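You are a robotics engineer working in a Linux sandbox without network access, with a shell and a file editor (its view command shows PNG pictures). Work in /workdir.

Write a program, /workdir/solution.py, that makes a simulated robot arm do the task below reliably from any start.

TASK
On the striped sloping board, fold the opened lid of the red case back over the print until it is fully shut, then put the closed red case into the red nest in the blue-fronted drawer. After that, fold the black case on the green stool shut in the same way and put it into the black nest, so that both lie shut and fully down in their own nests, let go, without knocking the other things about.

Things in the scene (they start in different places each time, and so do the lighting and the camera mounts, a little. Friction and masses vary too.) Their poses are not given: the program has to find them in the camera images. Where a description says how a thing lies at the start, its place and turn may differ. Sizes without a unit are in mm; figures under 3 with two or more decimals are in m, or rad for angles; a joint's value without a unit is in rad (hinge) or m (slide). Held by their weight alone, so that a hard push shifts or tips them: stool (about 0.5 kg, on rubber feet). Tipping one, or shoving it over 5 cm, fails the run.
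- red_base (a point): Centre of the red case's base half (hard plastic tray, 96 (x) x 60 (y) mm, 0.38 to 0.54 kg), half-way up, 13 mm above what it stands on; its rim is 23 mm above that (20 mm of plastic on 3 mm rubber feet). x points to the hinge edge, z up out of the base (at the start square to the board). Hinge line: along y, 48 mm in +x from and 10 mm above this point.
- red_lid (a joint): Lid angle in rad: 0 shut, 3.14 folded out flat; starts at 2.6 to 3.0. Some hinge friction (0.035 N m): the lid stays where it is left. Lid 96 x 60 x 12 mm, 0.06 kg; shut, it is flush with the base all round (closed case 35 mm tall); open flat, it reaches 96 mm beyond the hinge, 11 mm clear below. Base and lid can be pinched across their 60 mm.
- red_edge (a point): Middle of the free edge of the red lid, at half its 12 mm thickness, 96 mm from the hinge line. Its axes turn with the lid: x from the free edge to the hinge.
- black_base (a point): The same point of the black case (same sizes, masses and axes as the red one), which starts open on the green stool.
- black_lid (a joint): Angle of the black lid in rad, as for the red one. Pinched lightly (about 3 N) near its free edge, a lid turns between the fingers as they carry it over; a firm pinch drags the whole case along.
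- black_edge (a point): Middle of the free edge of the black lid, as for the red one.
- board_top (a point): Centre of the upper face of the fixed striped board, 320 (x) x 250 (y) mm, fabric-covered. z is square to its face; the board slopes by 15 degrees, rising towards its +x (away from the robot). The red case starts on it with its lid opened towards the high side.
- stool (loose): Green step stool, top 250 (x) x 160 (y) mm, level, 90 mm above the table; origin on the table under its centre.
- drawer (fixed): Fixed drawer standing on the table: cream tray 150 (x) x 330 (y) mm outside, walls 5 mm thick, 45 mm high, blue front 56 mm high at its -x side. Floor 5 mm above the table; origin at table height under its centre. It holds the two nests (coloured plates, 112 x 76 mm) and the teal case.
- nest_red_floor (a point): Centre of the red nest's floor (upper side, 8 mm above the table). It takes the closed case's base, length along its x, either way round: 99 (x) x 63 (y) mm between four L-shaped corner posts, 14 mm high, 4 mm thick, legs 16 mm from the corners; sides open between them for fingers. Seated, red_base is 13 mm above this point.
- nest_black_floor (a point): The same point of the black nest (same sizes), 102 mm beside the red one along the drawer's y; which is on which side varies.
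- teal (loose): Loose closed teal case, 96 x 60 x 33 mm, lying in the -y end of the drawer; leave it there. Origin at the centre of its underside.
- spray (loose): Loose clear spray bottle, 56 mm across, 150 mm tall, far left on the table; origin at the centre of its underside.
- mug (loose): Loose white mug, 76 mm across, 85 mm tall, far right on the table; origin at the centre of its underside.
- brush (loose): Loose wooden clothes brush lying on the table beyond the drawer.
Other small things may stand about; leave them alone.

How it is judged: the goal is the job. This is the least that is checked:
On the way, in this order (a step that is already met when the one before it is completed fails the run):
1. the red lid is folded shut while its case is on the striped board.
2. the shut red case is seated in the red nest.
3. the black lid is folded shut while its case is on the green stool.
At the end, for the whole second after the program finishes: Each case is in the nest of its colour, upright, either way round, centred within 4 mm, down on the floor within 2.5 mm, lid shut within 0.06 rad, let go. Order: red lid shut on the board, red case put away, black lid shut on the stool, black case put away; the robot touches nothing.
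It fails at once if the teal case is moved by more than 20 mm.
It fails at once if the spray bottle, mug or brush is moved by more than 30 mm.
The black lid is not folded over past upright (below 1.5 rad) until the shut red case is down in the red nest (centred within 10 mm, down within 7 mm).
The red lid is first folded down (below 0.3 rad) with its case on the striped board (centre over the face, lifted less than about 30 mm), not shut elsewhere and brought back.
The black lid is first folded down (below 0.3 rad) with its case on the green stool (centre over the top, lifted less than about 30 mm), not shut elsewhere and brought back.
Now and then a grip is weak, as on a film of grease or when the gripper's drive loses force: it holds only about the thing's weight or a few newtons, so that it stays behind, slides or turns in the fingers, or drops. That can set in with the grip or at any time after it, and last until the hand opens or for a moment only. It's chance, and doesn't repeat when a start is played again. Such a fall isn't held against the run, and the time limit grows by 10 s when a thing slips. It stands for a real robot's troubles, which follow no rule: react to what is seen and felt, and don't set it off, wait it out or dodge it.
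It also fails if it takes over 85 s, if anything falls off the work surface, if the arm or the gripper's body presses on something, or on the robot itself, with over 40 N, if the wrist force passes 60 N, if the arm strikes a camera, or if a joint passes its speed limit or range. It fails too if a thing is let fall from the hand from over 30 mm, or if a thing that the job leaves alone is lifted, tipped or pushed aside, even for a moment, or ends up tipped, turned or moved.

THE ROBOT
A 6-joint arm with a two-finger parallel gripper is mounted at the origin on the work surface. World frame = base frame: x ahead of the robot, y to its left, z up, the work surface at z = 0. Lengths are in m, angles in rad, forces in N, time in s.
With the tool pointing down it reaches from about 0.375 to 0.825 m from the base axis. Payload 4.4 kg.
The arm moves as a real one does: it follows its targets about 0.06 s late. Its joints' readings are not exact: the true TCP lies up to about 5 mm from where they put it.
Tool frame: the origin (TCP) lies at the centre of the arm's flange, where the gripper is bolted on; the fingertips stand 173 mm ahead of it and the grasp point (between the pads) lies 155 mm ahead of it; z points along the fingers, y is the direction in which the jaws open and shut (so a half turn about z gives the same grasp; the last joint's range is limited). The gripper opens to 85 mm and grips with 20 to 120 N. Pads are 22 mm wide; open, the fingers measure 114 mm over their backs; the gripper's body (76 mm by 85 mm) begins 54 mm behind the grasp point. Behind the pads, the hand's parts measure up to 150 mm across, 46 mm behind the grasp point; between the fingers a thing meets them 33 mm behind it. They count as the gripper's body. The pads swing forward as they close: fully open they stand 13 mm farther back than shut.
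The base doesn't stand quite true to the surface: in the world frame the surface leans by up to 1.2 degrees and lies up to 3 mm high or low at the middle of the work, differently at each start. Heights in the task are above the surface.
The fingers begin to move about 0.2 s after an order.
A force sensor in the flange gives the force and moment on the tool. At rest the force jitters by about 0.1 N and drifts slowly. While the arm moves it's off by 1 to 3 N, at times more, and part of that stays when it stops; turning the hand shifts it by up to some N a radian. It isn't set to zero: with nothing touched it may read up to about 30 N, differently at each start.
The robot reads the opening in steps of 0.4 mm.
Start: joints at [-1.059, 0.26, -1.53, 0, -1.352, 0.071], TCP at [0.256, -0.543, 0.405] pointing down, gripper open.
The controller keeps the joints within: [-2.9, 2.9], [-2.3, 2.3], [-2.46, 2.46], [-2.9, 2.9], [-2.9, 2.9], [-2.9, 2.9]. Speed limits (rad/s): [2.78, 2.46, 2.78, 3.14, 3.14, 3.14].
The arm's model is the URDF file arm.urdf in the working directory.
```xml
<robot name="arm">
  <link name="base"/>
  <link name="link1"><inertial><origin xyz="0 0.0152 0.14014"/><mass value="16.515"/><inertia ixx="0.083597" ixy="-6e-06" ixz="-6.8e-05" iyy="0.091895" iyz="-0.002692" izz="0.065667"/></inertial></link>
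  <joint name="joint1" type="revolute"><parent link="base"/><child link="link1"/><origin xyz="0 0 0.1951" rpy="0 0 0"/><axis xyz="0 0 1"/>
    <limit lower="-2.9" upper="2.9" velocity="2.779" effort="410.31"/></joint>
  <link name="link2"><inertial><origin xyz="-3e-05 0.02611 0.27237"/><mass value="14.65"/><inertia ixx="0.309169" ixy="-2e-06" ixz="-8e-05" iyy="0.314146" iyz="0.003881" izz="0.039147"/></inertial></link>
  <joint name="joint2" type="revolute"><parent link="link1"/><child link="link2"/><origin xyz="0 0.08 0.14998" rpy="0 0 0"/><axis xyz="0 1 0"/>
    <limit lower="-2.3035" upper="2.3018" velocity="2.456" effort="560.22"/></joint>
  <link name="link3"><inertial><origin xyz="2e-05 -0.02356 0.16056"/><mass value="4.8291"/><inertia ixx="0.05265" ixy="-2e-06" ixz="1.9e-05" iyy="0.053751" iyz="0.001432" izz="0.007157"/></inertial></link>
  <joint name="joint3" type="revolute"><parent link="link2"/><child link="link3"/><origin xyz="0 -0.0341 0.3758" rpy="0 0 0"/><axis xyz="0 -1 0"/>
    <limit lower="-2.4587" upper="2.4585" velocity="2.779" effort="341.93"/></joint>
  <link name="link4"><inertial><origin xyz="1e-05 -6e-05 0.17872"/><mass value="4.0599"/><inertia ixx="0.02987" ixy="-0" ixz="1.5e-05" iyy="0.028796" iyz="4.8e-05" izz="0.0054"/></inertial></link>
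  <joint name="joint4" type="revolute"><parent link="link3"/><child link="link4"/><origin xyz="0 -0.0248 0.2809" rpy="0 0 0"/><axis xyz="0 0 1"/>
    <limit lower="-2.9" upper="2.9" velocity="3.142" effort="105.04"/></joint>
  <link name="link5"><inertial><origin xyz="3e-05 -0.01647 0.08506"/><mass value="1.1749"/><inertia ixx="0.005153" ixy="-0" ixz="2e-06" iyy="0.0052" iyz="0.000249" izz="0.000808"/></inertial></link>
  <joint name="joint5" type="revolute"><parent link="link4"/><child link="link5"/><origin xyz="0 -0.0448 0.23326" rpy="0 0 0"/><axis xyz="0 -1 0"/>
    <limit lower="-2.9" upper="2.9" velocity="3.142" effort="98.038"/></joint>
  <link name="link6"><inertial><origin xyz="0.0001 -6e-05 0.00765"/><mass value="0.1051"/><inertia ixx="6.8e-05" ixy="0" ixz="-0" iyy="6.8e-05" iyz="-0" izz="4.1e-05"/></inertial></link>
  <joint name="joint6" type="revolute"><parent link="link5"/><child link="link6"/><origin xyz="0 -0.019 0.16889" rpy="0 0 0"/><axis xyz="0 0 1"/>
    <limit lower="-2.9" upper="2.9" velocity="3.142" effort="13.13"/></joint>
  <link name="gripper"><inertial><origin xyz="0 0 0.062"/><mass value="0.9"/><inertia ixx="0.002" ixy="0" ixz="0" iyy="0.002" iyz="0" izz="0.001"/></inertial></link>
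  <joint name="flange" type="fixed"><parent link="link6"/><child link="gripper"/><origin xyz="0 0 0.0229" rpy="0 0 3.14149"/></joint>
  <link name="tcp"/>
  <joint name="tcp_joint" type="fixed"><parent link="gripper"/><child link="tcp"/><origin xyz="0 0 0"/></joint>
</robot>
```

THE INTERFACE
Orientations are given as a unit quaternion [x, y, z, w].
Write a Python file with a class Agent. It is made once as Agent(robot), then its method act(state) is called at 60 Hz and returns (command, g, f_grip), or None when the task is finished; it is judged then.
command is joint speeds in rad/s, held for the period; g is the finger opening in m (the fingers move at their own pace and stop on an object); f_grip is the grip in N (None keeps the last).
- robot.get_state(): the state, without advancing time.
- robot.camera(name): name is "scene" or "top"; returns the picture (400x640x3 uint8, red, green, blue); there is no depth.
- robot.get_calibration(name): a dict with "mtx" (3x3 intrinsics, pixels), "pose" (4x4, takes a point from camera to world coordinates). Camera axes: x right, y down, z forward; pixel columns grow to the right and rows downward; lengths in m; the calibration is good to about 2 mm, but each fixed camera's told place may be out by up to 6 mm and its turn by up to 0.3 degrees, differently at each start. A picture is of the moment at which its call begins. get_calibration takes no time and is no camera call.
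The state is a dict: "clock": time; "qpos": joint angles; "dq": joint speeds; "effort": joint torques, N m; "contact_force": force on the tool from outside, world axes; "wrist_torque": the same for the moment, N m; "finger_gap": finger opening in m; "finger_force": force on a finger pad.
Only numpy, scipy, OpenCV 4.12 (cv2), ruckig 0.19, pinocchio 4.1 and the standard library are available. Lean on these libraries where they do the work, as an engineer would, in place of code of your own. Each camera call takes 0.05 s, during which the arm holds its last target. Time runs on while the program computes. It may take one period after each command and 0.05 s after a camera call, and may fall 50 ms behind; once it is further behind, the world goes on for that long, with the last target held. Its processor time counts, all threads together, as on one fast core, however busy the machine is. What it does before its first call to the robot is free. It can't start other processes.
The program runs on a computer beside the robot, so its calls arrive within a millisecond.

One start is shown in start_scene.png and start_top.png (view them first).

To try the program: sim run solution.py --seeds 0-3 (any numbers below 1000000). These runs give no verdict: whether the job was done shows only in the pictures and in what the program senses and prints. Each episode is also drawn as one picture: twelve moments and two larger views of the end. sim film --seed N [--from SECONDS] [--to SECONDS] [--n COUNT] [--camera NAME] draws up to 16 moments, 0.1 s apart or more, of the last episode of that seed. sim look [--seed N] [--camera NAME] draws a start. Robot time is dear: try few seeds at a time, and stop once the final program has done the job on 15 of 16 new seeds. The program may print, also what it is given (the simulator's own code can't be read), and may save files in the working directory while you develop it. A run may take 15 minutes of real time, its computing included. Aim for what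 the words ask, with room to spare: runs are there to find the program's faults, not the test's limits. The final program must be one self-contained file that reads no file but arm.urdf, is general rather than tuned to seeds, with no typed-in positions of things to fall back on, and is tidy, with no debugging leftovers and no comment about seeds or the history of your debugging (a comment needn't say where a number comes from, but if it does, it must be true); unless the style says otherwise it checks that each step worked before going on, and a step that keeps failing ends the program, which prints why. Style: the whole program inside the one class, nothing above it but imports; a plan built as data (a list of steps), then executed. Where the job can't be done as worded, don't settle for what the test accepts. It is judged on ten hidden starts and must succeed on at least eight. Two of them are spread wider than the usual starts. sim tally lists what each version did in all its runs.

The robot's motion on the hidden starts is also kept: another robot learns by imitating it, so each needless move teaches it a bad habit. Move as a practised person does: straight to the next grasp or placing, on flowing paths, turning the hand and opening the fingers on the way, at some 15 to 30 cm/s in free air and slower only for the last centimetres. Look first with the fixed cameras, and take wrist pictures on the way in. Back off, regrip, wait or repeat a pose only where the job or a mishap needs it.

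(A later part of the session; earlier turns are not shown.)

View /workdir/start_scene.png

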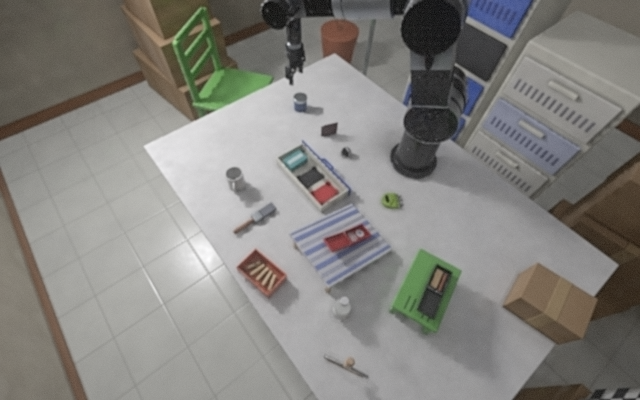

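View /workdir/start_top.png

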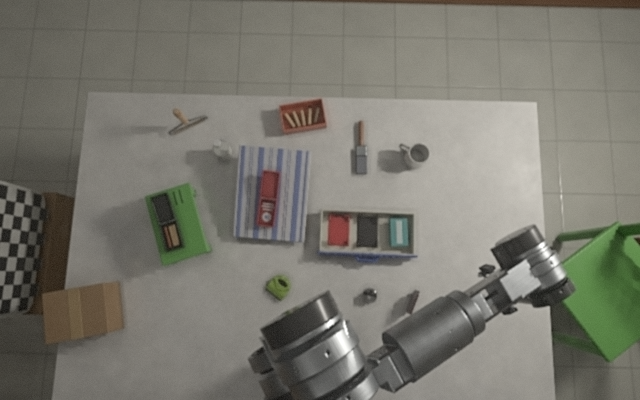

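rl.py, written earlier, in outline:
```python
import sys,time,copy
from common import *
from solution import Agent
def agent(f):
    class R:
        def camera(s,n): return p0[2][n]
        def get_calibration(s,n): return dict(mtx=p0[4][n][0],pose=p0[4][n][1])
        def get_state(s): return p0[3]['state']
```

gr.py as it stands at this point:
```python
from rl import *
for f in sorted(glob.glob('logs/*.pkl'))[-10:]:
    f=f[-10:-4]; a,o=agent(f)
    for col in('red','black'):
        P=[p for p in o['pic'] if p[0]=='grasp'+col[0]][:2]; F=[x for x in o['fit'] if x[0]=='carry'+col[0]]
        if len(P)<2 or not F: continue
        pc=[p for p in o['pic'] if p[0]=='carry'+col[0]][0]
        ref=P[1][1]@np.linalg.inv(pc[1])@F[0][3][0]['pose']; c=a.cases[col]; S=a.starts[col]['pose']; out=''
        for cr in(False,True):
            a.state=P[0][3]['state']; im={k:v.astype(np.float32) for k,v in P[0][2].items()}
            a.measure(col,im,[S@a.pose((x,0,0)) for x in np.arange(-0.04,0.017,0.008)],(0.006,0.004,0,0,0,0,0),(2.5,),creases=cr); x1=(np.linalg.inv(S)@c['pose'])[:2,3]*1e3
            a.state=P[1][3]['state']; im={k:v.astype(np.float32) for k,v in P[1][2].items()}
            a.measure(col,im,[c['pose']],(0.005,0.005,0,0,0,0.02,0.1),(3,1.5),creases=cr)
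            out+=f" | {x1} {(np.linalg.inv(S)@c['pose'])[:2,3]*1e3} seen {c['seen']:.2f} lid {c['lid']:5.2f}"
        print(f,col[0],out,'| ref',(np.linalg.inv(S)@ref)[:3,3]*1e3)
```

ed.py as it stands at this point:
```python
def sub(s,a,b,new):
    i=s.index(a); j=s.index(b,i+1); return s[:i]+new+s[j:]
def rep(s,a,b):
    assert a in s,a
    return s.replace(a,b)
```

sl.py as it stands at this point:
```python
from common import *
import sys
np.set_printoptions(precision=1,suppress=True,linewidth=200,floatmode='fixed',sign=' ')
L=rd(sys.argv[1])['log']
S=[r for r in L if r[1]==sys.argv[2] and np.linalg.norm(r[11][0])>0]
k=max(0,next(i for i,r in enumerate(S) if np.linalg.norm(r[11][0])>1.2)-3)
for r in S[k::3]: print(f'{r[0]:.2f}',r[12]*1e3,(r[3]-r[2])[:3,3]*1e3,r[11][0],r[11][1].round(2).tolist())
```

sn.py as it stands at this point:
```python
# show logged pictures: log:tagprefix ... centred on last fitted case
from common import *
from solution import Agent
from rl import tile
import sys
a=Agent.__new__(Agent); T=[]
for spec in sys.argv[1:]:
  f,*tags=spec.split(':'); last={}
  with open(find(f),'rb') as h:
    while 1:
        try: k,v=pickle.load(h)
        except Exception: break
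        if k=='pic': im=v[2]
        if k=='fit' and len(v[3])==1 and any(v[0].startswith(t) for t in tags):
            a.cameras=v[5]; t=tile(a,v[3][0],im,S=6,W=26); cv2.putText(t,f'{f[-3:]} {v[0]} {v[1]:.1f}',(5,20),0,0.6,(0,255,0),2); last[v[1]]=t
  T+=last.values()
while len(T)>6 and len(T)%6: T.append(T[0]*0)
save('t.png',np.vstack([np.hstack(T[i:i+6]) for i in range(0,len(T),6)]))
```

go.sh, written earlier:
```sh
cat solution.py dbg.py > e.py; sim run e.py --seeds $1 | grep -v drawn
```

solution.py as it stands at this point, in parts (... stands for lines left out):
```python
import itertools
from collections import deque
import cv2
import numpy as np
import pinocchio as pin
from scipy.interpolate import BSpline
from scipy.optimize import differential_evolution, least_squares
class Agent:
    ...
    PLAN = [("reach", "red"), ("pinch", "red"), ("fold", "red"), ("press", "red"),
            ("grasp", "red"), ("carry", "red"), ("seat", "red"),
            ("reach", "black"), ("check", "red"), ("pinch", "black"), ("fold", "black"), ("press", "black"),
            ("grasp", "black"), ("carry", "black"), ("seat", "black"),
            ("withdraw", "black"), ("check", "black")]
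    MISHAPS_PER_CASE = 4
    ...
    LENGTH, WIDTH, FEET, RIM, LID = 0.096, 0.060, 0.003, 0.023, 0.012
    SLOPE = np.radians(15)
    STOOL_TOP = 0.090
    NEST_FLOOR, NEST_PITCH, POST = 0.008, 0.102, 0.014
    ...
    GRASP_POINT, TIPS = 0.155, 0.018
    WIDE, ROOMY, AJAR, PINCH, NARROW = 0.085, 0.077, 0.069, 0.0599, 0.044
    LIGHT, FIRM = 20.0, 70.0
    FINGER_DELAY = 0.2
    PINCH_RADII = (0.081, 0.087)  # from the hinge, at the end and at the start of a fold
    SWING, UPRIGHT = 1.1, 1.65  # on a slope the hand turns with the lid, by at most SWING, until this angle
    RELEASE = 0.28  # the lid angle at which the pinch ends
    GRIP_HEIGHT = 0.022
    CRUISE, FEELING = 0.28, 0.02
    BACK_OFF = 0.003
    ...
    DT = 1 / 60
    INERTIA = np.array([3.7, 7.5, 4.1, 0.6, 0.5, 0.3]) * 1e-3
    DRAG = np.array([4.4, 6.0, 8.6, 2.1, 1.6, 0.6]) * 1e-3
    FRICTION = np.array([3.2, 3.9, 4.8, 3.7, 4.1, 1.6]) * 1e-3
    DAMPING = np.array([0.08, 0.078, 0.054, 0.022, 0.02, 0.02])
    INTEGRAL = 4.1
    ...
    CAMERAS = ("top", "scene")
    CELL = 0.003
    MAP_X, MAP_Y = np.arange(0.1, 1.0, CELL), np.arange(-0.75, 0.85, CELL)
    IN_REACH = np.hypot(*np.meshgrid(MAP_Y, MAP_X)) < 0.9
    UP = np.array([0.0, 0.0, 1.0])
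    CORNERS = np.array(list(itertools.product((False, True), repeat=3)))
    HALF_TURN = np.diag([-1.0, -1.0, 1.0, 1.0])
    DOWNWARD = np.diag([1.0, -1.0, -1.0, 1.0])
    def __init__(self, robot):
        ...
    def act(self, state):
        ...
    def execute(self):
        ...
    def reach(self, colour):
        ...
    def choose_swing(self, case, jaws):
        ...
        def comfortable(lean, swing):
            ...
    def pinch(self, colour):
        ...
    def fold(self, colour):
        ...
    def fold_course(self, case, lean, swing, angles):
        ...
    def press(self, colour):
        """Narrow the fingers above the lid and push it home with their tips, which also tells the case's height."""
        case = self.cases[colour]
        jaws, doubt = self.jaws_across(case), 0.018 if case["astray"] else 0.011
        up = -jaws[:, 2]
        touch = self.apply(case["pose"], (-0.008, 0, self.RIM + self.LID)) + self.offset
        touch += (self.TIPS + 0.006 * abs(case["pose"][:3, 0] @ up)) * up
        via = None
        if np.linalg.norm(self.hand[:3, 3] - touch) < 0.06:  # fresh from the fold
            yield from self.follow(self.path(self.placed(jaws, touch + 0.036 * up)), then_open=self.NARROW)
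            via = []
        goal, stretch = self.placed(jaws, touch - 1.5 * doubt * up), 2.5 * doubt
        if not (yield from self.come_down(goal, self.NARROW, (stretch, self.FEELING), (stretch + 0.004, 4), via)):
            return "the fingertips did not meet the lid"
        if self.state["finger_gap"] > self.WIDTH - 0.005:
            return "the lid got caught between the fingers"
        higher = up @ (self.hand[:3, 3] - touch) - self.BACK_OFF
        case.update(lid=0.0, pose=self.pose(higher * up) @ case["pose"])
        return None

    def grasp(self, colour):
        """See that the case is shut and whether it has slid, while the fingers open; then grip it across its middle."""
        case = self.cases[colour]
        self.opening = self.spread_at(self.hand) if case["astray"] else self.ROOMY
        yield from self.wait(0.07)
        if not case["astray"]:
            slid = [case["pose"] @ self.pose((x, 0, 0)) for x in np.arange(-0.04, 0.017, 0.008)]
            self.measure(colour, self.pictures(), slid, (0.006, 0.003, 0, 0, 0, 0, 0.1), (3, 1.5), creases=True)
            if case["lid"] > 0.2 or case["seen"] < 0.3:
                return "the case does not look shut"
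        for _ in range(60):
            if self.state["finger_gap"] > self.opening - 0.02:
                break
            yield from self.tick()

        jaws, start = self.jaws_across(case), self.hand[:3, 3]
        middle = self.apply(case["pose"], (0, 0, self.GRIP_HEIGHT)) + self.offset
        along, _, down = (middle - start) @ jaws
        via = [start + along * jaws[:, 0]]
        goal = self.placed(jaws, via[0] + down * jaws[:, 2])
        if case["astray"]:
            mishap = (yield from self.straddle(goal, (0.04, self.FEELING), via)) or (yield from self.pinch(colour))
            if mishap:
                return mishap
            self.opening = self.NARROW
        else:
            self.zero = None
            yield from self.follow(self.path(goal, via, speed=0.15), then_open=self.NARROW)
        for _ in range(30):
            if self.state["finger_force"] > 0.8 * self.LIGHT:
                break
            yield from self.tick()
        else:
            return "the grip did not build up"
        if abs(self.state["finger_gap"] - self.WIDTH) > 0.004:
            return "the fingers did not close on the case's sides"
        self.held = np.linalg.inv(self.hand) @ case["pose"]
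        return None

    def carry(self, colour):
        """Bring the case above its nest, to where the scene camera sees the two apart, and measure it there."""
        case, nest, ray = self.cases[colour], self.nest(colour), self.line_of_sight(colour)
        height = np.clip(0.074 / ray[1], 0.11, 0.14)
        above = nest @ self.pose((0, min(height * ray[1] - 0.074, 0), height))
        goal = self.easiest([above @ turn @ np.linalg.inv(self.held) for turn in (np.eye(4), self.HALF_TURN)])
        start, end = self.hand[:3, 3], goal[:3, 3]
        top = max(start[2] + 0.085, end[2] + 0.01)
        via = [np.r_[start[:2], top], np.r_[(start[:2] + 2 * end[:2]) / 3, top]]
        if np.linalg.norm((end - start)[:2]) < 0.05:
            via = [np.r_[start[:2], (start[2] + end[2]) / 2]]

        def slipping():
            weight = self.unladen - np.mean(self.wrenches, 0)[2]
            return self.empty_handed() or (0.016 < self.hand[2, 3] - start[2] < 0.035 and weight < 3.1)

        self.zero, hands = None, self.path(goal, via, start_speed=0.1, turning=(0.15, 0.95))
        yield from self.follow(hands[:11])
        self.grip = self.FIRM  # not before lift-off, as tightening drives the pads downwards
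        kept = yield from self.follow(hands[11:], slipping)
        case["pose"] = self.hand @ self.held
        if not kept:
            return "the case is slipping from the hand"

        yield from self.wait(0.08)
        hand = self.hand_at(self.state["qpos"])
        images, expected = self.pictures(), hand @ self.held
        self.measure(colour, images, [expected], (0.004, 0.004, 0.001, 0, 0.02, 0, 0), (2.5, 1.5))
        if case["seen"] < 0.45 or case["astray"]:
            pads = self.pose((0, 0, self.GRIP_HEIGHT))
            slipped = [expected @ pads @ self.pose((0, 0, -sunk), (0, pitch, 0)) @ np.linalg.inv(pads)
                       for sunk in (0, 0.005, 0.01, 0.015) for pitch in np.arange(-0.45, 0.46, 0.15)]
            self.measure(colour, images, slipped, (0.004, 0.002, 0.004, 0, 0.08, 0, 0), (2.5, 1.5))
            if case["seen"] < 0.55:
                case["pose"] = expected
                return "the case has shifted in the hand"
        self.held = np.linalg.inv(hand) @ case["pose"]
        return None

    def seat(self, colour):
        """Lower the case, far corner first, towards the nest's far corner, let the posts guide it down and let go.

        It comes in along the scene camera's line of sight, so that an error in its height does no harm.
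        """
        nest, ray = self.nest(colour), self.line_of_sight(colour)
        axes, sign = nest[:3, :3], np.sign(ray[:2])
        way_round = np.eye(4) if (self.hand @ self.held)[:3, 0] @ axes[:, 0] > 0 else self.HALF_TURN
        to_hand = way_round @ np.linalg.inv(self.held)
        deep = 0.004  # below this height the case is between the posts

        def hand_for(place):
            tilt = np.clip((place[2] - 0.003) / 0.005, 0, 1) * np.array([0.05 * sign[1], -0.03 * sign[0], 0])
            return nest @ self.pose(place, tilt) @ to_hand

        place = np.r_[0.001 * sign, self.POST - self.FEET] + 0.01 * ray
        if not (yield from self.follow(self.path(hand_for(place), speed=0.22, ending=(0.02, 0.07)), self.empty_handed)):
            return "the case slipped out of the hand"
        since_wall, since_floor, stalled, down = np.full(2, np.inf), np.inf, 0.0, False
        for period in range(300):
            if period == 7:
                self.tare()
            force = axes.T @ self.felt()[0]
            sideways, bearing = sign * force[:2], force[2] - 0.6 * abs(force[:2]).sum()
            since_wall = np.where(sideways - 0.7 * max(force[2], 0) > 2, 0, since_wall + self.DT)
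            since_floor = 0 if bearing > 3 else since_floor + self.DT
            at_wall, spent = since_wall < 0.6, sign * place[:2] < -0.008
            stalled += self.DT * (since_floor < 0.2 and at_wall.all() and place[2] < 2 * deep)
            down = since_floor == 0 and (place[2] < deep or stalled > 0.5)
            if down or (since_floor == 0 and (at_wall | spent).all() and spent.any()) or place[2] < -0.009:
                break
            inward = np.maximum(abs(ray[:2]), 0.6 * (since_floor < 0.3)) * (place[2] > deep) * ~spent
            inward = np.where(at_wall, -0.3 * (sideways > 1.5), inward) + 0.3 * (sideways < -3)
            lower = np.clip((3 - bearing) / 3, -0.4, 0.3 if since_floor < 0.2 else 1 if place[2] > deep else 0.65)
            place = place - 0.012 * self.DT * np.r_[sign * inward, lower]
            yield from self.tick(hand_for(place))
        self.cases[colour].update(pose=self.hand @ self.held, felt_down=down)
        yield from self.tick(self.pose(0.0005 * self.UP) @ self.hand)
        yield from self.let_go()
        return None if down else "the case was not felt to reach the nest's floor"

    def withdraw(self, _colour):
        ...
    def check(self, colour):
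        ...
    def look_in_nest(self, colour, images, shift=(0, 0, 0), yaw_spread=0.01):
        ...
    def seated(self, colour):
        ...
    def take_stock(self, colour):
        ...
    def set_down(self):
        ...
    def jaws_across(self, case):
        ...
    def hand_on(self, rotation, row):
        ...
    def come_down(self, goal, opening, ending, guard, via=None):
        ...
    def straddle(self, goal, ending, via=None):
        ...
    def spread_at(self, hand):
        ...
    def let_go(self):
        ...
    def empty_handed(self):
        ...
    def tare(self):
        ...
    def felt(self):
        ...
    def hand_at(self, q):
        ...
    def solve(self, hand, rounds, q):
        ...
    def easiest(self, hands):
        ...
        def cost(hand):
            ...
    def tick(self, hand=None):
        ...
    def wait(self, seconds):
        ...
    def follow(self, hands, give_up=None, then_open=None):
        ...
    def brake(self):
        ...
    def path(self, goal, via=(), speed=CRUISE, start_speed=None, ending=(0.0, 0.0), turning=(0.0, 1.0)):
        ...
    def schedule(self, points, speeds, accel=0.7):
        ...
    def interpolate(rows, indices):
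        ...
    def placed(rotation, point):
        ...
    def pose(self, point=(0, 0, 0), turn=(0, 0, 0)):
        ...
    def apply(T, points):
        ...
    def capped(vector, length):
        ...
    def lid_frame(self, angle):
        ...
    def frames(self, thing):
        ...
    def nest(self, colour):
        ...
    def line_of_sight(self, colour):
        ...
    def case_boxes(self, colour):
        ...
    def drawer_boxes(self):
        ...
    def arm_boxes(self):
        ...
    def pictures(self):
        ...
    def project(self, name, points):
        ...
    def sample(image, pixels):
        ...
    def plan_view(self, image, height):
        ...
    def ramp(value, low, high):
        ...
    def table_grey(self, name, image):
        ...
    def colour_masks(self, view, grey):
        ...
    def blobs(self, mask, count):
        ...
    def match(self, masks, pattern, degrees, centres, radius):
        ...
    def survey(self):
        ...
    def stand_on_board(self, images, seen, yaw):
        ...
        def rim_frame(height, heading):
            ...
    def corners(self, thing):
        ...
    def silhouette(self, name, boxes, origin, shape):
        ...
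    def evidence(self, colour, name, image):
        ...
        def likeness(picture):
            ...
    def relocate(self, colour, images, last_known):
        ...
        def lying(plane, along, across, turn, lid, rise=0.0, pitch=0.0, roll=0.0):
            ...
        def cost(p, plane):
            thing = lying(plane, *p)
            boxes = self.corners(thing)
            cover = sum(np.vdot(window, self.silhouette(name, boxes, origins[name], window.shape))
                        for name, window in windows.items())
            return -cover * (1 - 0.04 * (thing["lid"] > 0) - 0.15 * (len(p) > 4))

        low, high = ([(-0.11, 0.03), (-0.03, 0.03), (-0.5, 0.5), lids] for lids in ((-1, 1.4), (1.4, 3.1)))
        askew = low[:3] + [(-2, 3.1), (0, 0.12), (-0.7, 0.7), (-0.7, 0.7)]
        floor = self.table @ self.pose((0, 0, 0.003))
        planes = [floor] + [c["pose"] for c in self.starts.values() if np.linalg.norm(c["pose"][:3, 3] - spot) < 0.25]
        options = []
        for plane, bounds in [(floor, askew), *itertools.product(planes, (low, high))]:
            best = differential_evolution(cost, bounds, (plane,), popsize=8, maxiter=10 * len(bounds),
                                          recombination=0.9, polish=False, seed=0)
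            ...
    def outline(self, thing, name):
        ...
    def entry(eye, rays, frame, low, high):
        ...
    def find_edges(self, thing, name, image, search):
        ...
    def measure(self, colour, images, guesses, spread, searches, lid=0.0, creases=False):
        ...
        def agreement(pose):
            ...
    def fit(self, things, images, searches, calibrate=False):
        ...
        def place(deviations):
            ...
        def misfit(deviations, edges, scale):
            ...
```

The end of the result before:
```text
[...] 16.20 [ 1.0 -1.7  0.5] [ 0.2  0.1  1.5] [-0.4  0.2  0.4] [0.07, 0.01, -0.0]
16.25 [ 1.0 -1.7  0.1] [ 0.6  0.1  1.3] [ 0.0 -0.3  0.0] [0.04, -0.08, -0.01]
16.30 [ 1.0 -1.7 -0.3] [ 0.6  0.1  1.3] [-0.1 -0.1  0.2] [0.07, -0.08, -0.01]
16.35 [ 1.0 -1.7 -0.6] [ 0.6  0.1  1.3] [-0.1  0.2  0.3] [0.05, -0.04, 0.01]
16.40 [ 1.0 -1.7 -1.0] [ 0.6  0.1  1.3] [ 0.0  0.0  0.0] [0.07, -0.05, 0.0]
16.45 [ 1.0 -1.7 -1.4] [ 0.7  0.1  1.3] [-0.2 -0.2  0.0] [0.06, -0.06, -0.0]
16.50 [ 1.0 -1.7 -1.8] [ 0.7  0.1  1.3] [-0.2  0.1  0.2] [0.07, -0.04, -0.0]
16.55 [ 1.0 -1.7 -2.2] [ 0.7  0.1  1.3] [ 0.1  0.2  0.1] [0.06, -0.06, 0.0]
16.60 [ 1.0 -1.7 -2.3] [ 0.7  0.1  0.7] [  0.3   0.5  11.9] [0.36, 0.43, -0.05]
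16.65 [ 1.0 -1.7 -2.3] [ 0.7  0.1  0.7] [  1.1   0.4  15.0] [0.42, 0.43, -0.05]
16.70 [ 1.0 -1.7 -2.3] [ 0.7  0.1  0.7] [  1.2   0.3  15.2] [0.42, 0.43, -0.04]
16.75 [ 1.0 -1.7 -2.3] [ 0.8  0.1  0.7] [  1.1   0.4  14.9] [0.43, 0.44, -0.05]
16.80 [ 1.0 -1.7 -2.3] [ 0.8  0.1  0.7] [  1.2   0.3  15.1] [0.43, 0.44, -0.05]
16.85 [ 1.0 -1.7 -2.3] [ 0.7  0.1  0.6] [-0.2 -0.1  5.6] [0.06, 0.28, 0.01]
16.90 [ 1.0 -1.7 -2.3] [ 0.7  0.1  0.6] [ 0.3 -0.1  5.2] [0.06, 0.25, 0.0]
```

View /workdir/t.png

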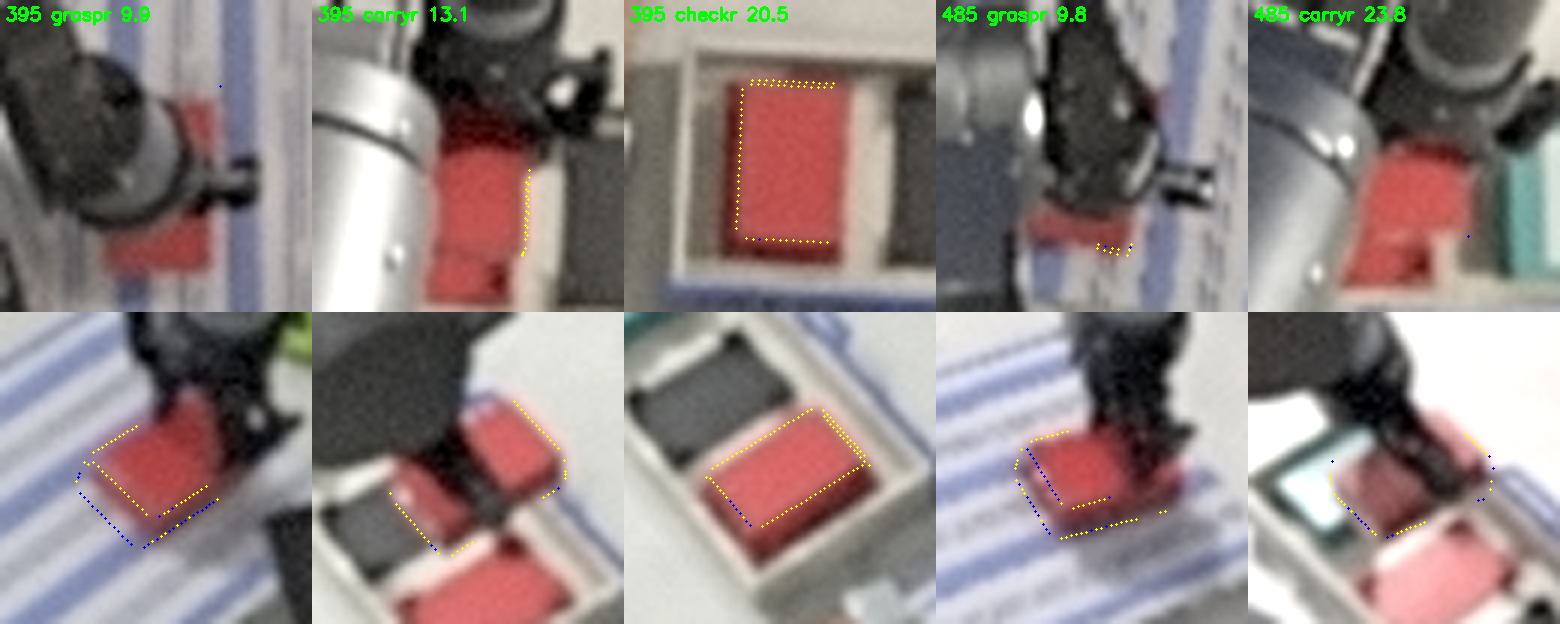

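```bash
cd /workdir && cat > gr.py <<'E'
from rl import *
np.set_printoptions(precision=0,floatmode='fixed',sign=' ')
for f in sorted(glob.glob('logs/*.pkl'))[-12:]:
    f=f[-10:-4]; a,o=agent(f)
    for col in('red','black'):
        G=[x for x in o['fit'] if x[0]=='grasp'+col[0]]; F=[x for x in o['fit'] if x[0]=='carry'+col[0]]
        if not G or not F or F[0][1]-G[0][1]>5: continue
        P=[p for p in o['pic'] if p[0]=='grasp'+col[0]][0]; pc=[p for p in o['pic'] if p[0]=='carry'+col[0]][0]
        hg=[r for r in o['log'] if r[1]=='carry'+col[0]][0][2]
        ref=hg@np.linalg.inv(pc[1])@F[0][3][0]['pose']; c=a.cases[col]; S=a.starts[col]['pose']
        g0=G[0][2][0]; d=(np.linalg.inv(S)@g0['pose'])[:3,3]; S2=g0['pose']@a.pose((-round((d[0]-d[2]*S[2,0]/S[2,2])/0.008)*0.008,0,0))
        im={k:v.astype(np.float32) for k,v in P[2].items()}; X=np.arange(-0.048,0.017,0.004); out=[]
        for cr in(False,True):
            sc=[]
            for x in X:
                s=np.concatenate([a.find_edges({**g0,'creases':cr,'pose':S2@a.pose((x,0,0))},n,i,2)['support'] for n,i in im.items()]); sc.append(s.mean()*100)
            out.append(' '.join(f'{v:2.0f}' for v in sc)+f' best {X[np.argmax(sc)]*1e3:3.0f}')
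        print(f,col[0],' | '.join(out),'got',(np.linalg.inv(S2)@G[0][3][0]['pose'])[0,3].__mul__(1e3).round(),'ref',(np.linalg.inv(S2)@ref)[:2,3]*1e3)
E
python gr.py
```

```text
594811 r 10 12 13 13 17 24 27 29 27 23 14 12 11  9 10 11 11 best -20 | 11 12 13 12 15 20 23 24 25 24 18 16 14 12 13 14 13 best -16 got -19.0 ref [-16.   2.]
594811 b 17 19 20 21 23 26 27 30 35 38 41 41 40 36 30 29 28 best  -4 | 14 15 16 17 18 20 21 23 27 29 32 32 31 28 23 22 21 best  -4 got -6.0 ref [-4.  3.]
778198 r  7  7  8 10 12 13 14 15 18 24 27 28 26 21 17 16 16 best  -4 |  6  6  7  9 11 11 13 14 17 22 25 25 26 24 23 23 22 best   0 got -4.0 ref [-2. -0.]
778198 b  9 10 11 11 11 12 15 16 19 25 33 41 41 34 21 20 18 best   0 |  8  9 10 10 11 11 13 15 17 22 26 32 34 29 19 17 16 best   0 got -1.0 ref [-0.  1.]
016954 r  4  5  6  6  7  9 11 12 13 18 22 24 24 22 18 16 14 best   0 |  4  4  5  6  7  9 10 11 12 17 21 23 24 23 22 20 18 best   0 got -2.0 ref [ 1.  2.]
016954 b 11 13 14 15 17 18 20 23 25 28 33 35 36 33 26 23 22 best   0 |  9 11 11 13 14 15 16 18 20 22 25 27 28 26 21 19 17 best   0 got -1.0 ref [ 3. -4.]
202453 r  4  5  7  8 10 14 16 18 19 22 29 31 31 24 20 16 15 best  -4 |  4  4  6  7  8 11 14 15 16 20 26 29 29 25 23 19 17 best   0 got -2.0 ref [-0.  0.]
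202453 b 19 20 20 21 22 22 22 24 25 28 39 44 45 36 28 26 26 best   0 | 17 17 18 18 19 19 18 20 21 24 32 36 36 29 22 20 19 best  -4 got -2.0 ref [-1. -2.]
476046 r  3  4  5  6  8 13 16 17 18 22 26 28 27 23 20 17 15 best  -4 |  6  7  7  7  8 12 14 16 18 22 25 28 28 28 26 23 21 best   4 got -2.0 ref [ 0. -1.]
476046 b 13 14 15 16 19 21 24 27 29 32 36 41 43 41 36 33 33 best   0 | 11 11 12 13 15 17 19 21 23 25 28 31 33 33 29 28 26 best   0 got 1.0 ref [-1. -1.]
599359 r  6  7  9 11 13 14 17 18 21 23 24 24 21 17 16 15 14 best  -8 |  7  8  9 11 13 14 17 18 21 23 26 28 28 25 24 20 18 best  -4 got -5.0 ref [-2. -3.]
599359 b  8  8  9 10 10 11 13 14 16 20 33 45 44 35 21 18 16 best  -4 |  8  8  8  8  9 10 11 12 14 18 28 37 38 33 21 19 17 best   0 got -2.0 ref [-8. -3.]
930908 r  4  5  7  8 10 13 16 17 19 23 28 31 31 24 20 17 15 best  -4 |  4  4  6  7  8 11 13 15 16 20 26 28 29 25 22 20 17 best   0 got -2.0 ref [ 0.  1.]
930908 b 19 20 20 21 22 22 23 24 25 29 39 44 45 35 28 26 26 best   0 | 17 17 18 18 19 19 19 20 21 24 32 36 36 28 22 20 20 best   0 got -3.0 ref [-1. -0.]
314539 r  3  4  5  6  9 13 15 18 18 22 26 27 26 24 20 17 15 best  -4 |  6  6  7  7  9 12 14 16 17 21 25 27 28 29 26 22 21 best   4 got -2.0 ref [ 0. -1.]
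314539 b 12 13 14 16 19 21 24 27 30 32 35 41 44 43 37 34 35 best   0 | 11 11 12 14 16 17 20 22 23 25 28 32 34 34 30 29 27 best   4 got 1.0 ref [-1. -1.]
352485 b  8  9  9 10 12 11 12 14 16 18 32 45 46 37 20 17 16 best   0 |  8  8  8  9 10 10 11 13 15 17 28 38 39 36 21 19 18 best   0 got -2.0 ref [-9. -4.]
466918 r  4  5  7  8 11 14 16 17 18 22 28 31 31 24 18 16 15 best  -4 |  4  4  6  7  9 12 14 15 17 21 26 29 30 26 22 20 18 best   0 got -2.0 ref [-1. -0.]
916395 r  5  8  8  9 12 13 14 15 17 23 30 31 30 27 21 20 19 best  -4 |  4  6  7  8 10 11 12 14 16 21 26 28 28 30 28 27 25 best   4 got 11.0 ref [ 4.  1.]
916395 b 12 13 14 16 18 22 24 26 30 36 38 41 40 39 33 28 25 best  -4 |  9 11 12 13 14 16 18 19 23 26 28 30 30 30 26 22 20 best   0 got 0.0 ref [ 1.  0.]
```

```bash
cd /workdir && cat > gr.py <<'E'
from rl import *
np.set_printoptions(precision=0,floatmode='fixed',sign=' ')
for f in sorted(glob.glob('logs/*.pkl'))[-19:]:
    f=f[-10:-4]; a,o=agent(f)
    for col in('red','black'):
        G=[x for x in o['fit'] if x[0]=='grasp'+col[0]]; F=[x for x in o['fit'] if x[0]=='carry'+col[0]]
        if not F: continue
        pc=[p for p in o['pic'] if p[0]=='carry'+col[0]][0]; c=a.cases[col]; t=''
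        if G and F[0][1]-G[0][1]<5 and any(r[1][:5]=='press' for r in o['log']):
            P=[p for p in o['pic'] if p[0]=='grasp'+col[0]][0]
            hg=[r for r in o['log'] if r[1]=='carry'+col[0]][0][2]
            ref=hg@np.linalg.inv(pc[1])@F[0][3][0]['pose']; S=a.starts[col]['pose']
            g0=G[0][2][0]; d=(np.linalg.inv(S)@g0['pose'])[:3,3]; S2=g0['pose']@a.pose((-round((d[0]-d[2]*S[2,0]/S[2,2])/0.008)*0.008,0,0))
            a.state=P[3]['state']; a.held=None
            a.measure(col,{k:v.astype(np.float32) for k,v in P[2].items()},[S2@a.pose((x,0,0)) for x in np.arange(-0.04,0.005,0.004)],(0.004,0.003,0,0,0,0,0.07),(2,1.5))
            t=f"grasp err {(np.linalg.inv(ref)@c['pose'])[:2,3]*1e3} seen {c['seen']:.2f} lid {c['lid']:5.2f}"
        a.state=pc[3]['state']; a.held=np.eye(4); im={k:v.astype(np.float32) for k,v in pc[2].items()}; E=F[0][2][0]['pose']; R_=F[0][3][0]['pose']; out=[]
        for multi in(0,1):
          for dx in(-0.012,-0.007,0,0.007,0.012):
            a.measure(col,im,[E@a.pose((dx+x,0,0)) for x in (np.arange(-0.012,0.013,0.004) if multi else [0])],(0.004,0.004,0.001,0,0.02,0,0),(2.5,1.5))
            out.append(f"{(np.linalg.inv(R_)@c['pose'])[0,3]*1e3:3.0f}/{c['seen']*10:.0f}")
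          out.append('|')
        print(f,col[0],*out,t)
E
python gr.py
```

```text
253118 r -13/5  -2/6   0/8   1/9   1/9 |   0/8   0/8   0/9   0/9   0/9 | 
253118 b -12/2  -0/7   0/8   1/7   2/6 |   0/8   1/7   0/8   1/7   0/8 | 
732102 r -11/5  -1/8  -0/9   0/9   1/10 |  -0/9   0/9   0/10   0/10   0/10 | 
732102 b -14/4  -9/4  -0/7   2/8   6/6 |  -0/7   0/8   6/6   9/6  10/6 | 
686433 r -15/4  -1/8   0/9   1/9   2/8 |   0/9   0/9   0/9   0/9   0/9 | 
686433 b -14/3  -5/5   0/6   1/5   1/5 |   0/6  -0/6   1/6   0/6   1/6 | 
580255 r -16/7 -11/5  -0/9   0/9   1/8 |  -0/9   0/9   0/9  -0/9   0/9 | 
580255 b -14/5  -1/8   0/8   1/8   4/8 |   0/8   1/8   1/8   0/8   1/8 | 
771491 r -12/5  -2/5   0/8   1/8   2/7 |   0/8   1/9   1/8   1/8   1/8 | 
771491 b -18/4 -14/3   0/6   2/7   3/6 |   0/6   2/8   3/6   3/7   3/6 | 
054805 r  -9/5  -5/5   0/9   1/9   2/7 |   0/9   0/9   0/9  -0/8   0/9 | grasp err [-2. -2.] seen 0.86 lid -0.01
054805 b -13/4  -1/7  -0/6   2/7   7/5 |  -0/6   0/7  -0/6   1/7  -0/6 | 
956846 r -17/6  -7/7  -0/8   1/8   2/6 |  -0/8  -0/9  -0/8   0/8  -0/8 | grasp err [-1.  1.] seen 0.86 lid -0.04
956846 b  -7/4  -1/8  -0/8   1/8  11/3 |  -0/8   0/8  -0/8  -0/8  -0/8 | grasp err [-23.   5.] seen 0.30 lid -0.00
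594811 r  -9/5  -8/5   0/9   1/9   1/7 |   0/9   0/8   0/9  -0/8   0/9 | grasp err [-4. -2.] seen 0.91 lid -0.02
594811 b -13/4  -2/6   1/6   6/6   9/5 |   1/6   4/5   3/6   6/6   3/6 | grasp err [ 1. -5.] seen 0.87 lid -0.06
778198 r -17/7 -15/6  -0/9   1/8   3/5 |  -0/9  -0/9  -0/9   1/8  -0/9 | grasp err [-2.  0.] seen 0.88 lid -0.05
778198 b -13/4  -2/8   0/8   1/8   3/8 |   0/8   1/8   1/8   1/8   1/8 | grasp err [-1. -1.] seen 0.72 lid  0.02
016954 r -11/6  -1/8   0/9   1/10   1/9 |   0/9   1/10   1/10   0/10   1/10 | grasp err [-3. -2.] seen 0.86 lid -0.01
016954 b -16/4  -6/5   0/8   0/9  12/5 |   0/8   0/9   0/9   0/9   0/9 | grasp err [-4.  4.] seen 0.65 lid -0.02
202453 r  -6/3  -2/5   0/9   1/8   4/4 |   0/9   0/8   0/9   0/9   0/9 | grasp err [-3. -0.] seen 0.88 lid -0.03
202453 b -11/4  -1/7  -0/7   1/7   8/4 |  -0/7   1/7   1/7   0/7   1/7 | grasp err [-1.  1.] seen 0.89 lid -0.02
476046 r  -2/5  -1/9  -0/9   0/9   7/5 |  -0/9   0/9   0/9  -0/9   0/9 | grasp err [-4.  0.] seen 0.86 lid -0.03
476046 b  -1/8  -1/9  -0/9   1/9  14/3 |  -0/9  -0/9  -0/9  -0/9  -0/9 | grasp err [ 2.  2.] seen 0.89 lid -0.05
599359 r -18/3  -3/7  -0/8   1/8   2/6 |  -0/8   1/8  -0/8   0/8  -0/8 | grasp err [-7. -1.] seen 0.85 lid -0.03
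599359 b  -1/9  -1/9   0/9   8/4  19/4 |  -1/9  -1/9  -1/9  -0/9   0/9 | grasp err [ 6.  3.] seen 0.91 lid  0.01
930908 r -14/2  -1/7   0/9   1/10   1/7 |   0/9   0/9   0/10   0/10   0/10 | grasp err [-3. -1.] seen 0.93 lid -0.02
930908 b -11/4  -1/7  -0/8   1/8   2/8 |  -0/8   1/8   0/8   0/8   0/8 | grasp err [-1. -0.] seen 0.85 lid -0.01
314539 r -15/4  -1/9   0/8   0/9   1/6 |   0/8   0/9   0/9   0/8   0/9 | grasp err [-4. -0.] seen 0.80 lid -0.04
314539 b  -1/8  -1/9   0/9   1/9  14/4 |   0/9   0/9   0/9  -0/9   0/9 | grasp err [ 1.  2.] seen 0.88 lid -0.06
352485 r -17/2  -8/4   0/8   1/9   1/9 |   0/8   1/9   1/9   1/9   1/9 | 
352485 b  -2/9  -1/9  -0/9  14/4  19/4 |  -1/9  -1/9  -1/9  -0/9  -0/9 | grasp err [ 7.  4.] seen 0.92 lid -0.01
466918 r  -4/3  -1/6   0/8   1/8   3/3 |   0/8  -0/7   0/8  -0/8   0/8 | grasp err [-1.  0.] seen 1.00 lid -0.04
466918 b  -1/8  -1/8   0/8   1/8  14/1 |   0/8  -0/8   0/8  -0/8   0/8 | 
916395 r  -0/9  -0/9  -0/9  14/5  18/4 |  -0/9  -0/9  -0/9  -0/9  -0/9 | grasp err [-8. -3.] seen 0.81 lid -0.00
916395 b  -3/6  -3/8   1/7   3/7   5/6 |   1/7   0/7   1/7   2/7   1/7 | grasp err [-3. -0.] seen 0.73 lid  0.02
```

```bash
cd /workdir && cat > p15.py <<'E'
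from ed import *
s=open('solution.py').read()
s=rep(s,'''np.arange(-0.04, 0.017, 0.008)]
            self.measure(colour, self.pictures(), slid, (0.006, 0.003, 0, 0, 0, 0, 0.1), (3, 1.5), creases=True)
            if case["lid"] > 0.2 or case["seen"] < 0.3:''','''np.arange(-0.04, 0.005, 0.004)]
            self.measure(colour, self.pictures(), slid, (0.004, 0.003, 0, 0, 0, 0, 0.07), (2, 1.5))
            if case["lid"] > 0.15 or case["seen"] < 0.45:''')
s=sub(s,'''        yield from self.wait(0.08)
        hand = self.hand_at''','    def seat','''        yield from self.wait(0.08)
        return None if self.look_in_hand(colour) else "the case has shifted in the hand"

    def look_in_hand(self, colour):
        """Measure how the held case lies: as expected or, if that fits clearly better, slid along, sunk or turned."""
        case, hand, images = self.cases[colour], self.hand_at(self.state["qpos"]), self.pictures()
        expected, spread = hand @ self.held, (0.004, 0.004, 0.001, 0, 0.02, 0, 0)

        def rather(guesses, spread):
            before = dict(case)
            self.measure(colour, images, guesses, spread, (2.5, 1.5))
            if case["seen"] < before["seen"] + 0.08:
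                case.update(before)

        self.measure(colour, images, [expected], spread, (2.5, 1.5))
        if case["seen"] < 0.8:
            rather([expected @ self.pose((x, 0, 0)) for x in np.arange(-0.016, 0.017, 0.004)], spread)
        if case["seen"] < 0.5 or case["astray"]:
            pads = self.pose((0, 0, self.GRIP_HEIGHT))
            rather([case["pose"] @ pads @ self.pose((0, 0, -sunk), (0, pitch, 0)) @ np.linalg.inv(pads)
                    for sunk in (0, 0.005, 0.01, 0.015) for pitch in np.arange(-0.45, 0.46, 0.15)],
                   (0.004, 0.002, 0.004, 0, 0.08, 0, 0))
        if case["seen"] < 0.45:
            case["pose"] = expected
            return False
        self.held = np.linalg.inv(hand) @ case["pose"]
        return True

''')
s=rep(s,'recombination=0.9, polish=False, seed=0)','recombination=0.9, polish=False)')
s=rep(s,'''            return "the case is slipping from the hand"

''','''            return "the case is slipping from the hand"
''')
open('solution.py','w').write(s)
E
python p15.py; awk 'length>120{print FILENAME": "FNR" "length}' solution.py; sh go.sh 105-108
```

```text
seed 105: ran (36.37 s, 0.38 s of it while the program computed)
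  peaks (forces smoothed over 0.04 s; joint_speed as a share of its limit): {'wrist_N': 24.4, 'joint_speed': 0.53}
  printed:
    logs/1799223699211830204.pkl
      [5.0-8.4] foldr pk 12 lean 0.35/0.99 offset [ 0.1 -6.2  0. ] ff [3.3 4.2 5.5] -> None
      [8.4-10.2] pressr pk 18 rise -0.6 -> None
      [10.2-11.2] graspr pk 7 seen 0.79 lid -0.025 held [ 5.6 -5.1 21.3] -> None
      [11.2-13.2] carryr pk 24 seen 0.91 lid 0.000 held [ 7.5 -5.4 20.6] -> None
      [13.2-16.7] seatr pk 18 end [-1.4 -1.3  2.6] -> None
      [21.1-21.1] checkr pk 4 seen 0.96 lid -0.021 in nest [ 0.8 -1.1 -1.1] tilt [ 0. -0.] -> None
      [21.8-24.1] foldb pk 8 lean 0.00/0.00 offset [ 0.1 -6.2  0. ] ff [3.3 3.8 4.8] -> None
      [24.1-25.7] pressb pk 33 rise 3.1 -> None
      [25.7-26.7] graspb pk 14 seen 0.78 lid -0.026 held [ 3.  -5.5 22. ] -> None
      [26.7-30.5] carryb pk 21 seen 0.81 lid 0.000 held [ 4.7 -7.1 22.2] -> None
      [30.5-33.9] seatb pk 19 end [-0.7 -0.4  0.7] -> None
      [35.0-35.0] checkb pk 3 seen 0.81 lid 0.009 in nest [ 1.  -1.2  0.2] tilt [ 0. -0.] -> None
    Both cases lie shut in their nests.
seed 106: ran (35.55 s, 0.4 s of it while the program computed)
  peaks (forces smoothed over 0.04 s; joint_speed as a share of its limit): {'wrist_N': 27.1, 'joint_speed': 0.43}
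  printed:
    logs/1799223699427400518.pkl
      [5.0-8.0] foldr pk 12 lean 0.53/0.96 offset [0.2 1.1 0. ] ff [2.8 3.3 5.4] -> None
      [8.0-9.8] pressr pk 19 rise -0.3 -> None
      [9.8-10.8] graspr pk 6 seen 0.83 lid -0.024 held [ 5.7  1.7 21.3] -> None
      [10.8-12.9] carryr pk 21 seen 0.91 lid 0.000 held [ 9.6  1.2 20. ] -> None
      [12.9-16.6] seatr pk 29 end [ 0.9 -1.6 -1.1] -> None
      [20.3-20.4] checkr pk 4 seen 0.94 lid -0.023 in nest [ 1.4 -1.2 -2.9] tilt [0. 0.] -> None
      [21.1-23.5] foldb pk 9 lean 0.00/0.00 offset [ 1.4 -0.1  0. ] ff [2.4 2.7 4.6] -> None
      [23.5-25.0] pressb pk 30 rise 5.1 -> None
      [25.0-26.0] graspb pk 10 seen 0.77 lid 0.020 held [-0.9  0.5 22. ] -> None
      [26.0-29.4] carryb pk 17 seen 0.94 lid 0.000 held [ 0.5  0.9 21.6] -> None
      [29.4-33.1] seatb pk 13 end [ 0.9 -1.3 -1.9] -> None
      [34.1-34.1] checkb pk 2 seen 0.76 lid 0.007 in nest [ 0.1 -2.3 -4. ] tilt [0. 0.] -> None
    Both cases lie shut in their nests.
seed 107: ran (35.79 s, 0.44 s of it while the program computed)
  peaks (forces smoothed over 0.04 s; joint_speed as a share of its limit): {'wrist_N': 19.79, 'joint_speed': 0.47}
  printed:
    logs/1799223699669994302.pkl
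      [5.3-8.4] foldr pk 15 lean 0.72/1.10 offset [-0.6  2.2 -0.1] ff [3.6 5.9 7.7] -> None
      [8.4-10.2] pressr pk 22 rise 0.7 -> None
      [10.2-11.2] graspr pk 7 seen 1.00 lid -0.009 held [ 5.6  2.7 21.3] -> None
      [11.2-13.6] carryr pk 19 seen 0.69 lid 0.000 held [ 8.4  1.8 20.5] -> None
      [13.6-17.1] seatr pk 12 end [-0.3  0.3 -0.1] -> None
      [21.2-21.3] checkr pk 3 seen 0.95 lid -0.009 in nest [ 1.8 -1.1 -2.4] tilt [ 0. -0.] -> None
      [22.0-24.3] foldb pk 9 lean 0.00/0.00 offset [-1.4  3.1 -0.2] ff [3.7 4.3 6.8] -> None
      [24.3-25.8] pressb pk 28 rise 4.7 -> None
      [25.8-26.8] graspb pk 9 seen 0.75 lid -0.038 held [-1.2  2.6 21.9] -> None
      [26.8-29.8] carryb pk 21 seen 0.78 lid 0.000 held [ 3.7 -0.1 21.7] -> None
      [29.8-33.4] seatb pk 14 end [-0.   1.2 -0.2] -> None
      [34.4-34.4] checkb pk 3 seen 0.74 lid -0.033 in nest [-2.8 -5.4 -5. ] tilt [ 0. -0.] -> None
    Both cases lie shut in their nests.
seed 108: ran (36.52 s, 0.57 s of it while the program computed)
  peaks (forces smoothed over 0.04 s; joint_speed as a share of its limit): {'wrist_N': 19.62, 'joint_speed': 0.45}
  printed:
    logs/1799223699207784062.pkl
      [5.3-8.4] foldr pk 11 lean 0.83/1.10 offset [0. 0. 0.] ff [2.9 5.  8.6] -> None
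      [8.4-10.1] pressr pk 19 rise 1.0 -> None
      [10.1-11.1] graspr pk 6 seen 0.93 lid 0.005 held [ 5.9  1.2 21.2] -> None
      [11.1-13.1] carryr pk 19 seen 0.66 lid 0.000 held [ 6.7  1.8 20.9] -> None
      [13.1-18.4] seatr pk 25 end [-5.9 -2.2 -0. ] -> None
      [22.0-22.1] checkr pk 2 seen 0.99 lid 0.017 in nest [-1.  -0.3 -1.5] tilt [-0.  0.] -> None
      [22.8-25.0] foldb pk 11 lean 0.00/0.00 offset [7.  1.2 0.1] ff [2.9 4.3 7.9] -> None
      [25.0-26.2] pressb pk 13 rise 9.1 -> None
      [26.2-27.2] graspb pk 3 seen 0.78 lid -0.017 held [-0.1 -7.  22. ] -> None
      [27.2-30.6] carryb pk 22 seen 0.74 lid 0.000 held [-7.8 -0.8 21.5] -> None
      [30.6-34.1] seatb pk 13 end [-0.   0.6  0.5] -> None
      [35.1-35.1] checkb pk 1 seen 0.79 lid 0.014 in nest [-0.4 -0.4 -0. ] tilt [-0.  0.] -> None
    Both cases lie shut in their nests.
4 run
```

```bash
cd /workdir && python sl.py 784062 seatr | tail -85 | awk 'NR%2'; python sn.py 784062:graspr:carryr:checkr
```

View /workdir/t.png

```text
15.27 [  0.6   0.6  10.2] [ 0.9  0.3  1.2] [-0.1  0.3 -0.1] [0.01, -0.02, -0.01]
15.37 [-0.1  0.0  9.7] [ 1.0  0.4  0.7] [ 1.1  3.0  6.4] [0.43, -0.34, 0.06]
15.47 [-0.8 -0.7 10.1] [ 1.2  0.6 -0.0] [ 2.4  3.1  8.2] [0.42, -0.61, 0.09]
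15.57 [-1.5 -1.4 10.2] [ 1.2  0.4  0.5] [ 1.7  0.8  2.5] [0.11, -0.29, 0.03]
15.67 [-2.3 -2.1  9.9] [ 0.9  0.2  1.6] [ 0.2  0.2 -0.3] [0.01, -0.01, 0.01]
15.77 [-2.8 -2.3  9.2] [ 0.7 -0.2  2.6] [ 2.0  5.5 -0.3] [1.01, -0.43, -0.31]
15.87 [-2.7 -1.9  8.0] [ 0.5 -0.6  3.4] [-1.6  5.5  2.6] [0.85, 0.51, -0.38]
15.97 [-2.7 -1.7  7.4] [ 0.9 -0.5  2.5] [-3.6  0.3  7.6] [-0.17, 0.48, -0.16]
16.07 [-2.9 -1.7  7.9] [ 1.0 -0.4  1.4] [-2.2  1.1 12.3] [-0.03, 0.17, -0.26]
16.17 [-2.9 -1.8  8.4] [ 0.8 -0.3  0.8] [-0.7 -3.3 13.7] [-0.84, -0.1, -0.23]
16.27 [-2.9 -1.8  8.9] [ 0.8 -0.3  0.3] [  0.5   0.6  14.1] [-0.11, -0.24, -0.36]
16.37 [-2.9 -1.8  9.4] [ 0.8 -0.3 -0.2] [  0.1   0.6  12.5] [-0.09, -0.21, -0.37]
16.47 [-3.5 -1.8  9.8] [ 1.3 -0.1 -0.1] [ 1.9 -1.9  6.2] [-0.46, -0.53, -0.15]
16.57 [-4.2 -2.3  9.6] [ 1.8  0.3  1.5] [-0.0  1.2  0.1] [0.18, -0.01, -0.06]
16.67 [-4.2 -1.9  9.2] [ 1.3 -0.5  2.2] [ 2.2  6.8  0.6] [1.24, -0.44, -0.37]
16.77 [-3.9 -1.6  8.1] [ 0.9 -0.7  3.0] [ 0.8  2.5  1.2] [0.39, -0.06, -0.15]
16.87 [-3.9 -1.6  7.3] [ 1.5  0.6  2.5] [-2.4 -3.1  6.8] [-0.72, 0.24, -0.11]
16.97 [-4.1 -1.8  7.8] [ 1.7  1.0  1.3] [-1.1 -0.4 11.9] [-0.37, -0.09, -0.06]
17.07 [-3.9 -1.8  8.2] [ 1.2  0.6  0.8] [ 2.2 -0.3  4.9] [-0.17, -0.4, 0.04]
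17.17 [-4.2 -1.7  7.9] [ 1.3  1.1  1.0] [-10.4   0.4  -4.7] [0.05, 2.07, -0.16]
17.27 [-4.5 -1.6  7.5] [ 0.9  1.0  0.9] [-0.8  0.4 -0.0] [0.03, 0.08, -0.02]
17.37 [-5.2 -1.9  6.3] [ 1.0  0.3  1.4] [ 0.3 -0.1 -0.0] [-0.03, -0.01, 0.01]
17.47 [-5.9 -2.4  5.1] [ 0.6  0.8  1.2] [ 0.2  0.4  0.0] [0.04, -0.0, -0.0]
17.57 [-6.5 -3.0  3.9] [ 0.7  0.6  1.1] [ 1.8  1.5  1.3] [0.24, -0.26, -0.11]
17.67 [-6.5 -2.7  3.1] [ 0.7  0.2  0.9] [ 2.8  4.8  3.8] [0.84, -0.27, -0.4]
17.77 [-6.5 -2.3  2.3] [ 0.8 -0.0  1.1] [ 2.0  2.8  2.6] [0.54, -0.22, -0.27]
17.87 [-6.5 -2.2  1.6] [ 0.8 -0.0  1.0] [ 1.0  0.7  1.1] [0.12, -0.18, -0.03]
17.97 [-6.2 -2.2  0.8] [ 0.5 -0.0  0.9] [ 4.2  0.8  2.4] [0.18, -0.63, -0.1]
18.07 [-5.9 -2.2 -0.0] [ 0.0  0.0  0.6] [ 7.7  1.0  4.6] [0.27, -1.13, -0.17]
18.17 [-5.9 -2.2 -0.0] [ 0.2 -0.0  0.0] [-5.2  2.6 17.7] [0.74, 1.73, -0.27]
18.27 [-5.9 -2.2 -0.0] [ 0.2  0.0  0.1] [ 1.8 -1.1 11.5] [-0.04, 0.21, -0.1]
18.37 [-5.9 -2.2 -0.0] [-0.4  0.1  0.1] [ 0.3  0.4  6.0] [0.07, 0.16, -0.0]
```

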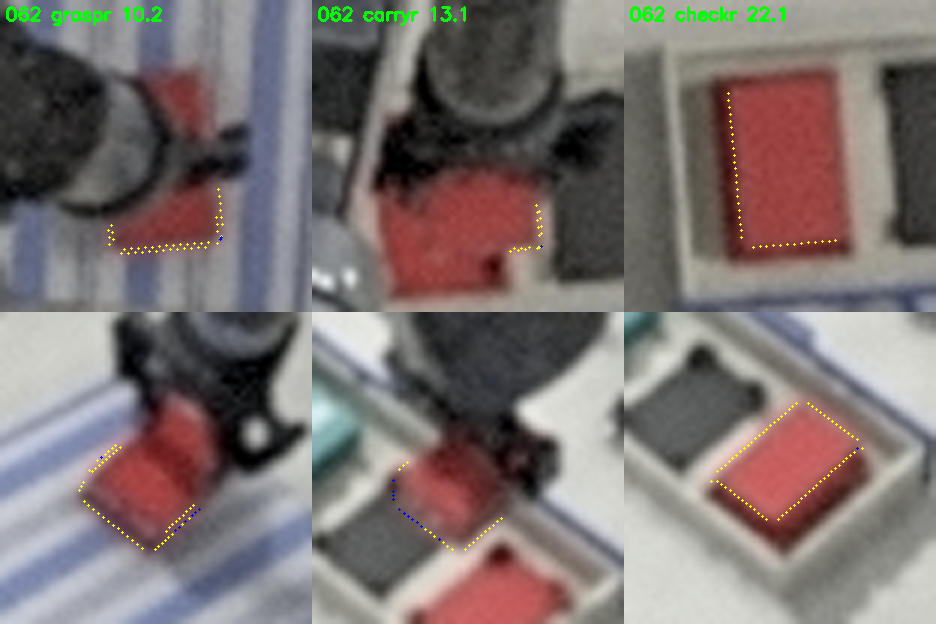

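```bash
cd /workdir && cat > p16.py <<'E'
from ed import *
s=open('solution.py').read()
s=rep(s,'''            since_wall = np.where(sideways - 0.7 * max(force[2], 0) > 2, 0, since_wall + self.DT)
''','''            friction = 0.7 * max(force[2], 0) + 0.3 * abs(sideways[::-1])
            since_wall = np.where(sideways - friction > 2, 0, since_wall + self.DT)
''')
s=rep(s,'stalled > 0.5','stalled > 1')
s=rep(s,'for period in range(300)','for period in range(420)')
s=rep(s,'else 0.011\n','else 0.013\n')
s=rep(s,'''        goal, stretch = self.placed(jaws, touch - 1.5 * doubt * up), 2.5 * doubt''','''        goal, stretch = self.placed(jaws, touch - doubt * up), 2 * doubt''')
s=rep(s,'0.018 if case["astray"]','0.02 if case["astray"]')
open('solution.py','w').write(s)
E
python p16.py; md5sum solution.py; sim run solution.py --seeds 201-204 | grep -v drawn
```

```text
ec732d4e2a8a17c2e0ba077be8b7fd8e  solution.py
seed 201: ran (37.95 s, 0.52 s of it while the program computed)
  peaks (forces smoothed over 0.04 s; joint_speed as a share of its limit): {'wrist_N': 21.96, 'joint_speed': 0.44}
  printed:
    Both cases lie shut in their nests.
seed 202: ran (46.95 s, 0.63 s of it while the program computed)
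  peaks (forces smoothed over 0.04 s; joint_speed as a share of its limit): {'wrist_N': 20.59, 'joint_speed': 0.45}
  printed:
    34.2 s, seat black: the case was not felt to reach the nest's floor
    42.5 s, grasp black: a closing finger met something fixed
    Stopped: the black case is not to be seen lying upright.
seed 203: ran (60.76 s, 2.71 s of it while the program computed)
  peaks (forces smoothed over 0.04 s; joint_speed as a share of its limit): {'wrist_N': 18.29, 'joint_speed': 0.5}
  printed:
    22.9 s, fold black: the lid slipped out of the pinch
    30.7 s, pinch black: nothing between the fingers
    38.2 s, pinch black: nothing between the fingers
    Both cases lie shut in their nests.
seed 204: ran (70.77 s, 0.8 s of it while the program computed)
  peaks (forces smoothed over 0.04 s; joint_speed as a share of its limit): {'wrist_N': 44.02, 'joint_speed': 0.46}
  printed:
    32.6 s, seat black: the case was not felt to reach the nest's floor
    40.9 s, grasp black: a closing finger met something fixed
    49.7 s, grasp black: a closing finger met something fixed
    58.5 s, grasp black: a closing finger met something fixed
    67.0 s, pinch black: nothing between the fingers
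    Stopped: the black case keeps failing, lastly in 'pinch': nothing between the fingers.
4 run
```

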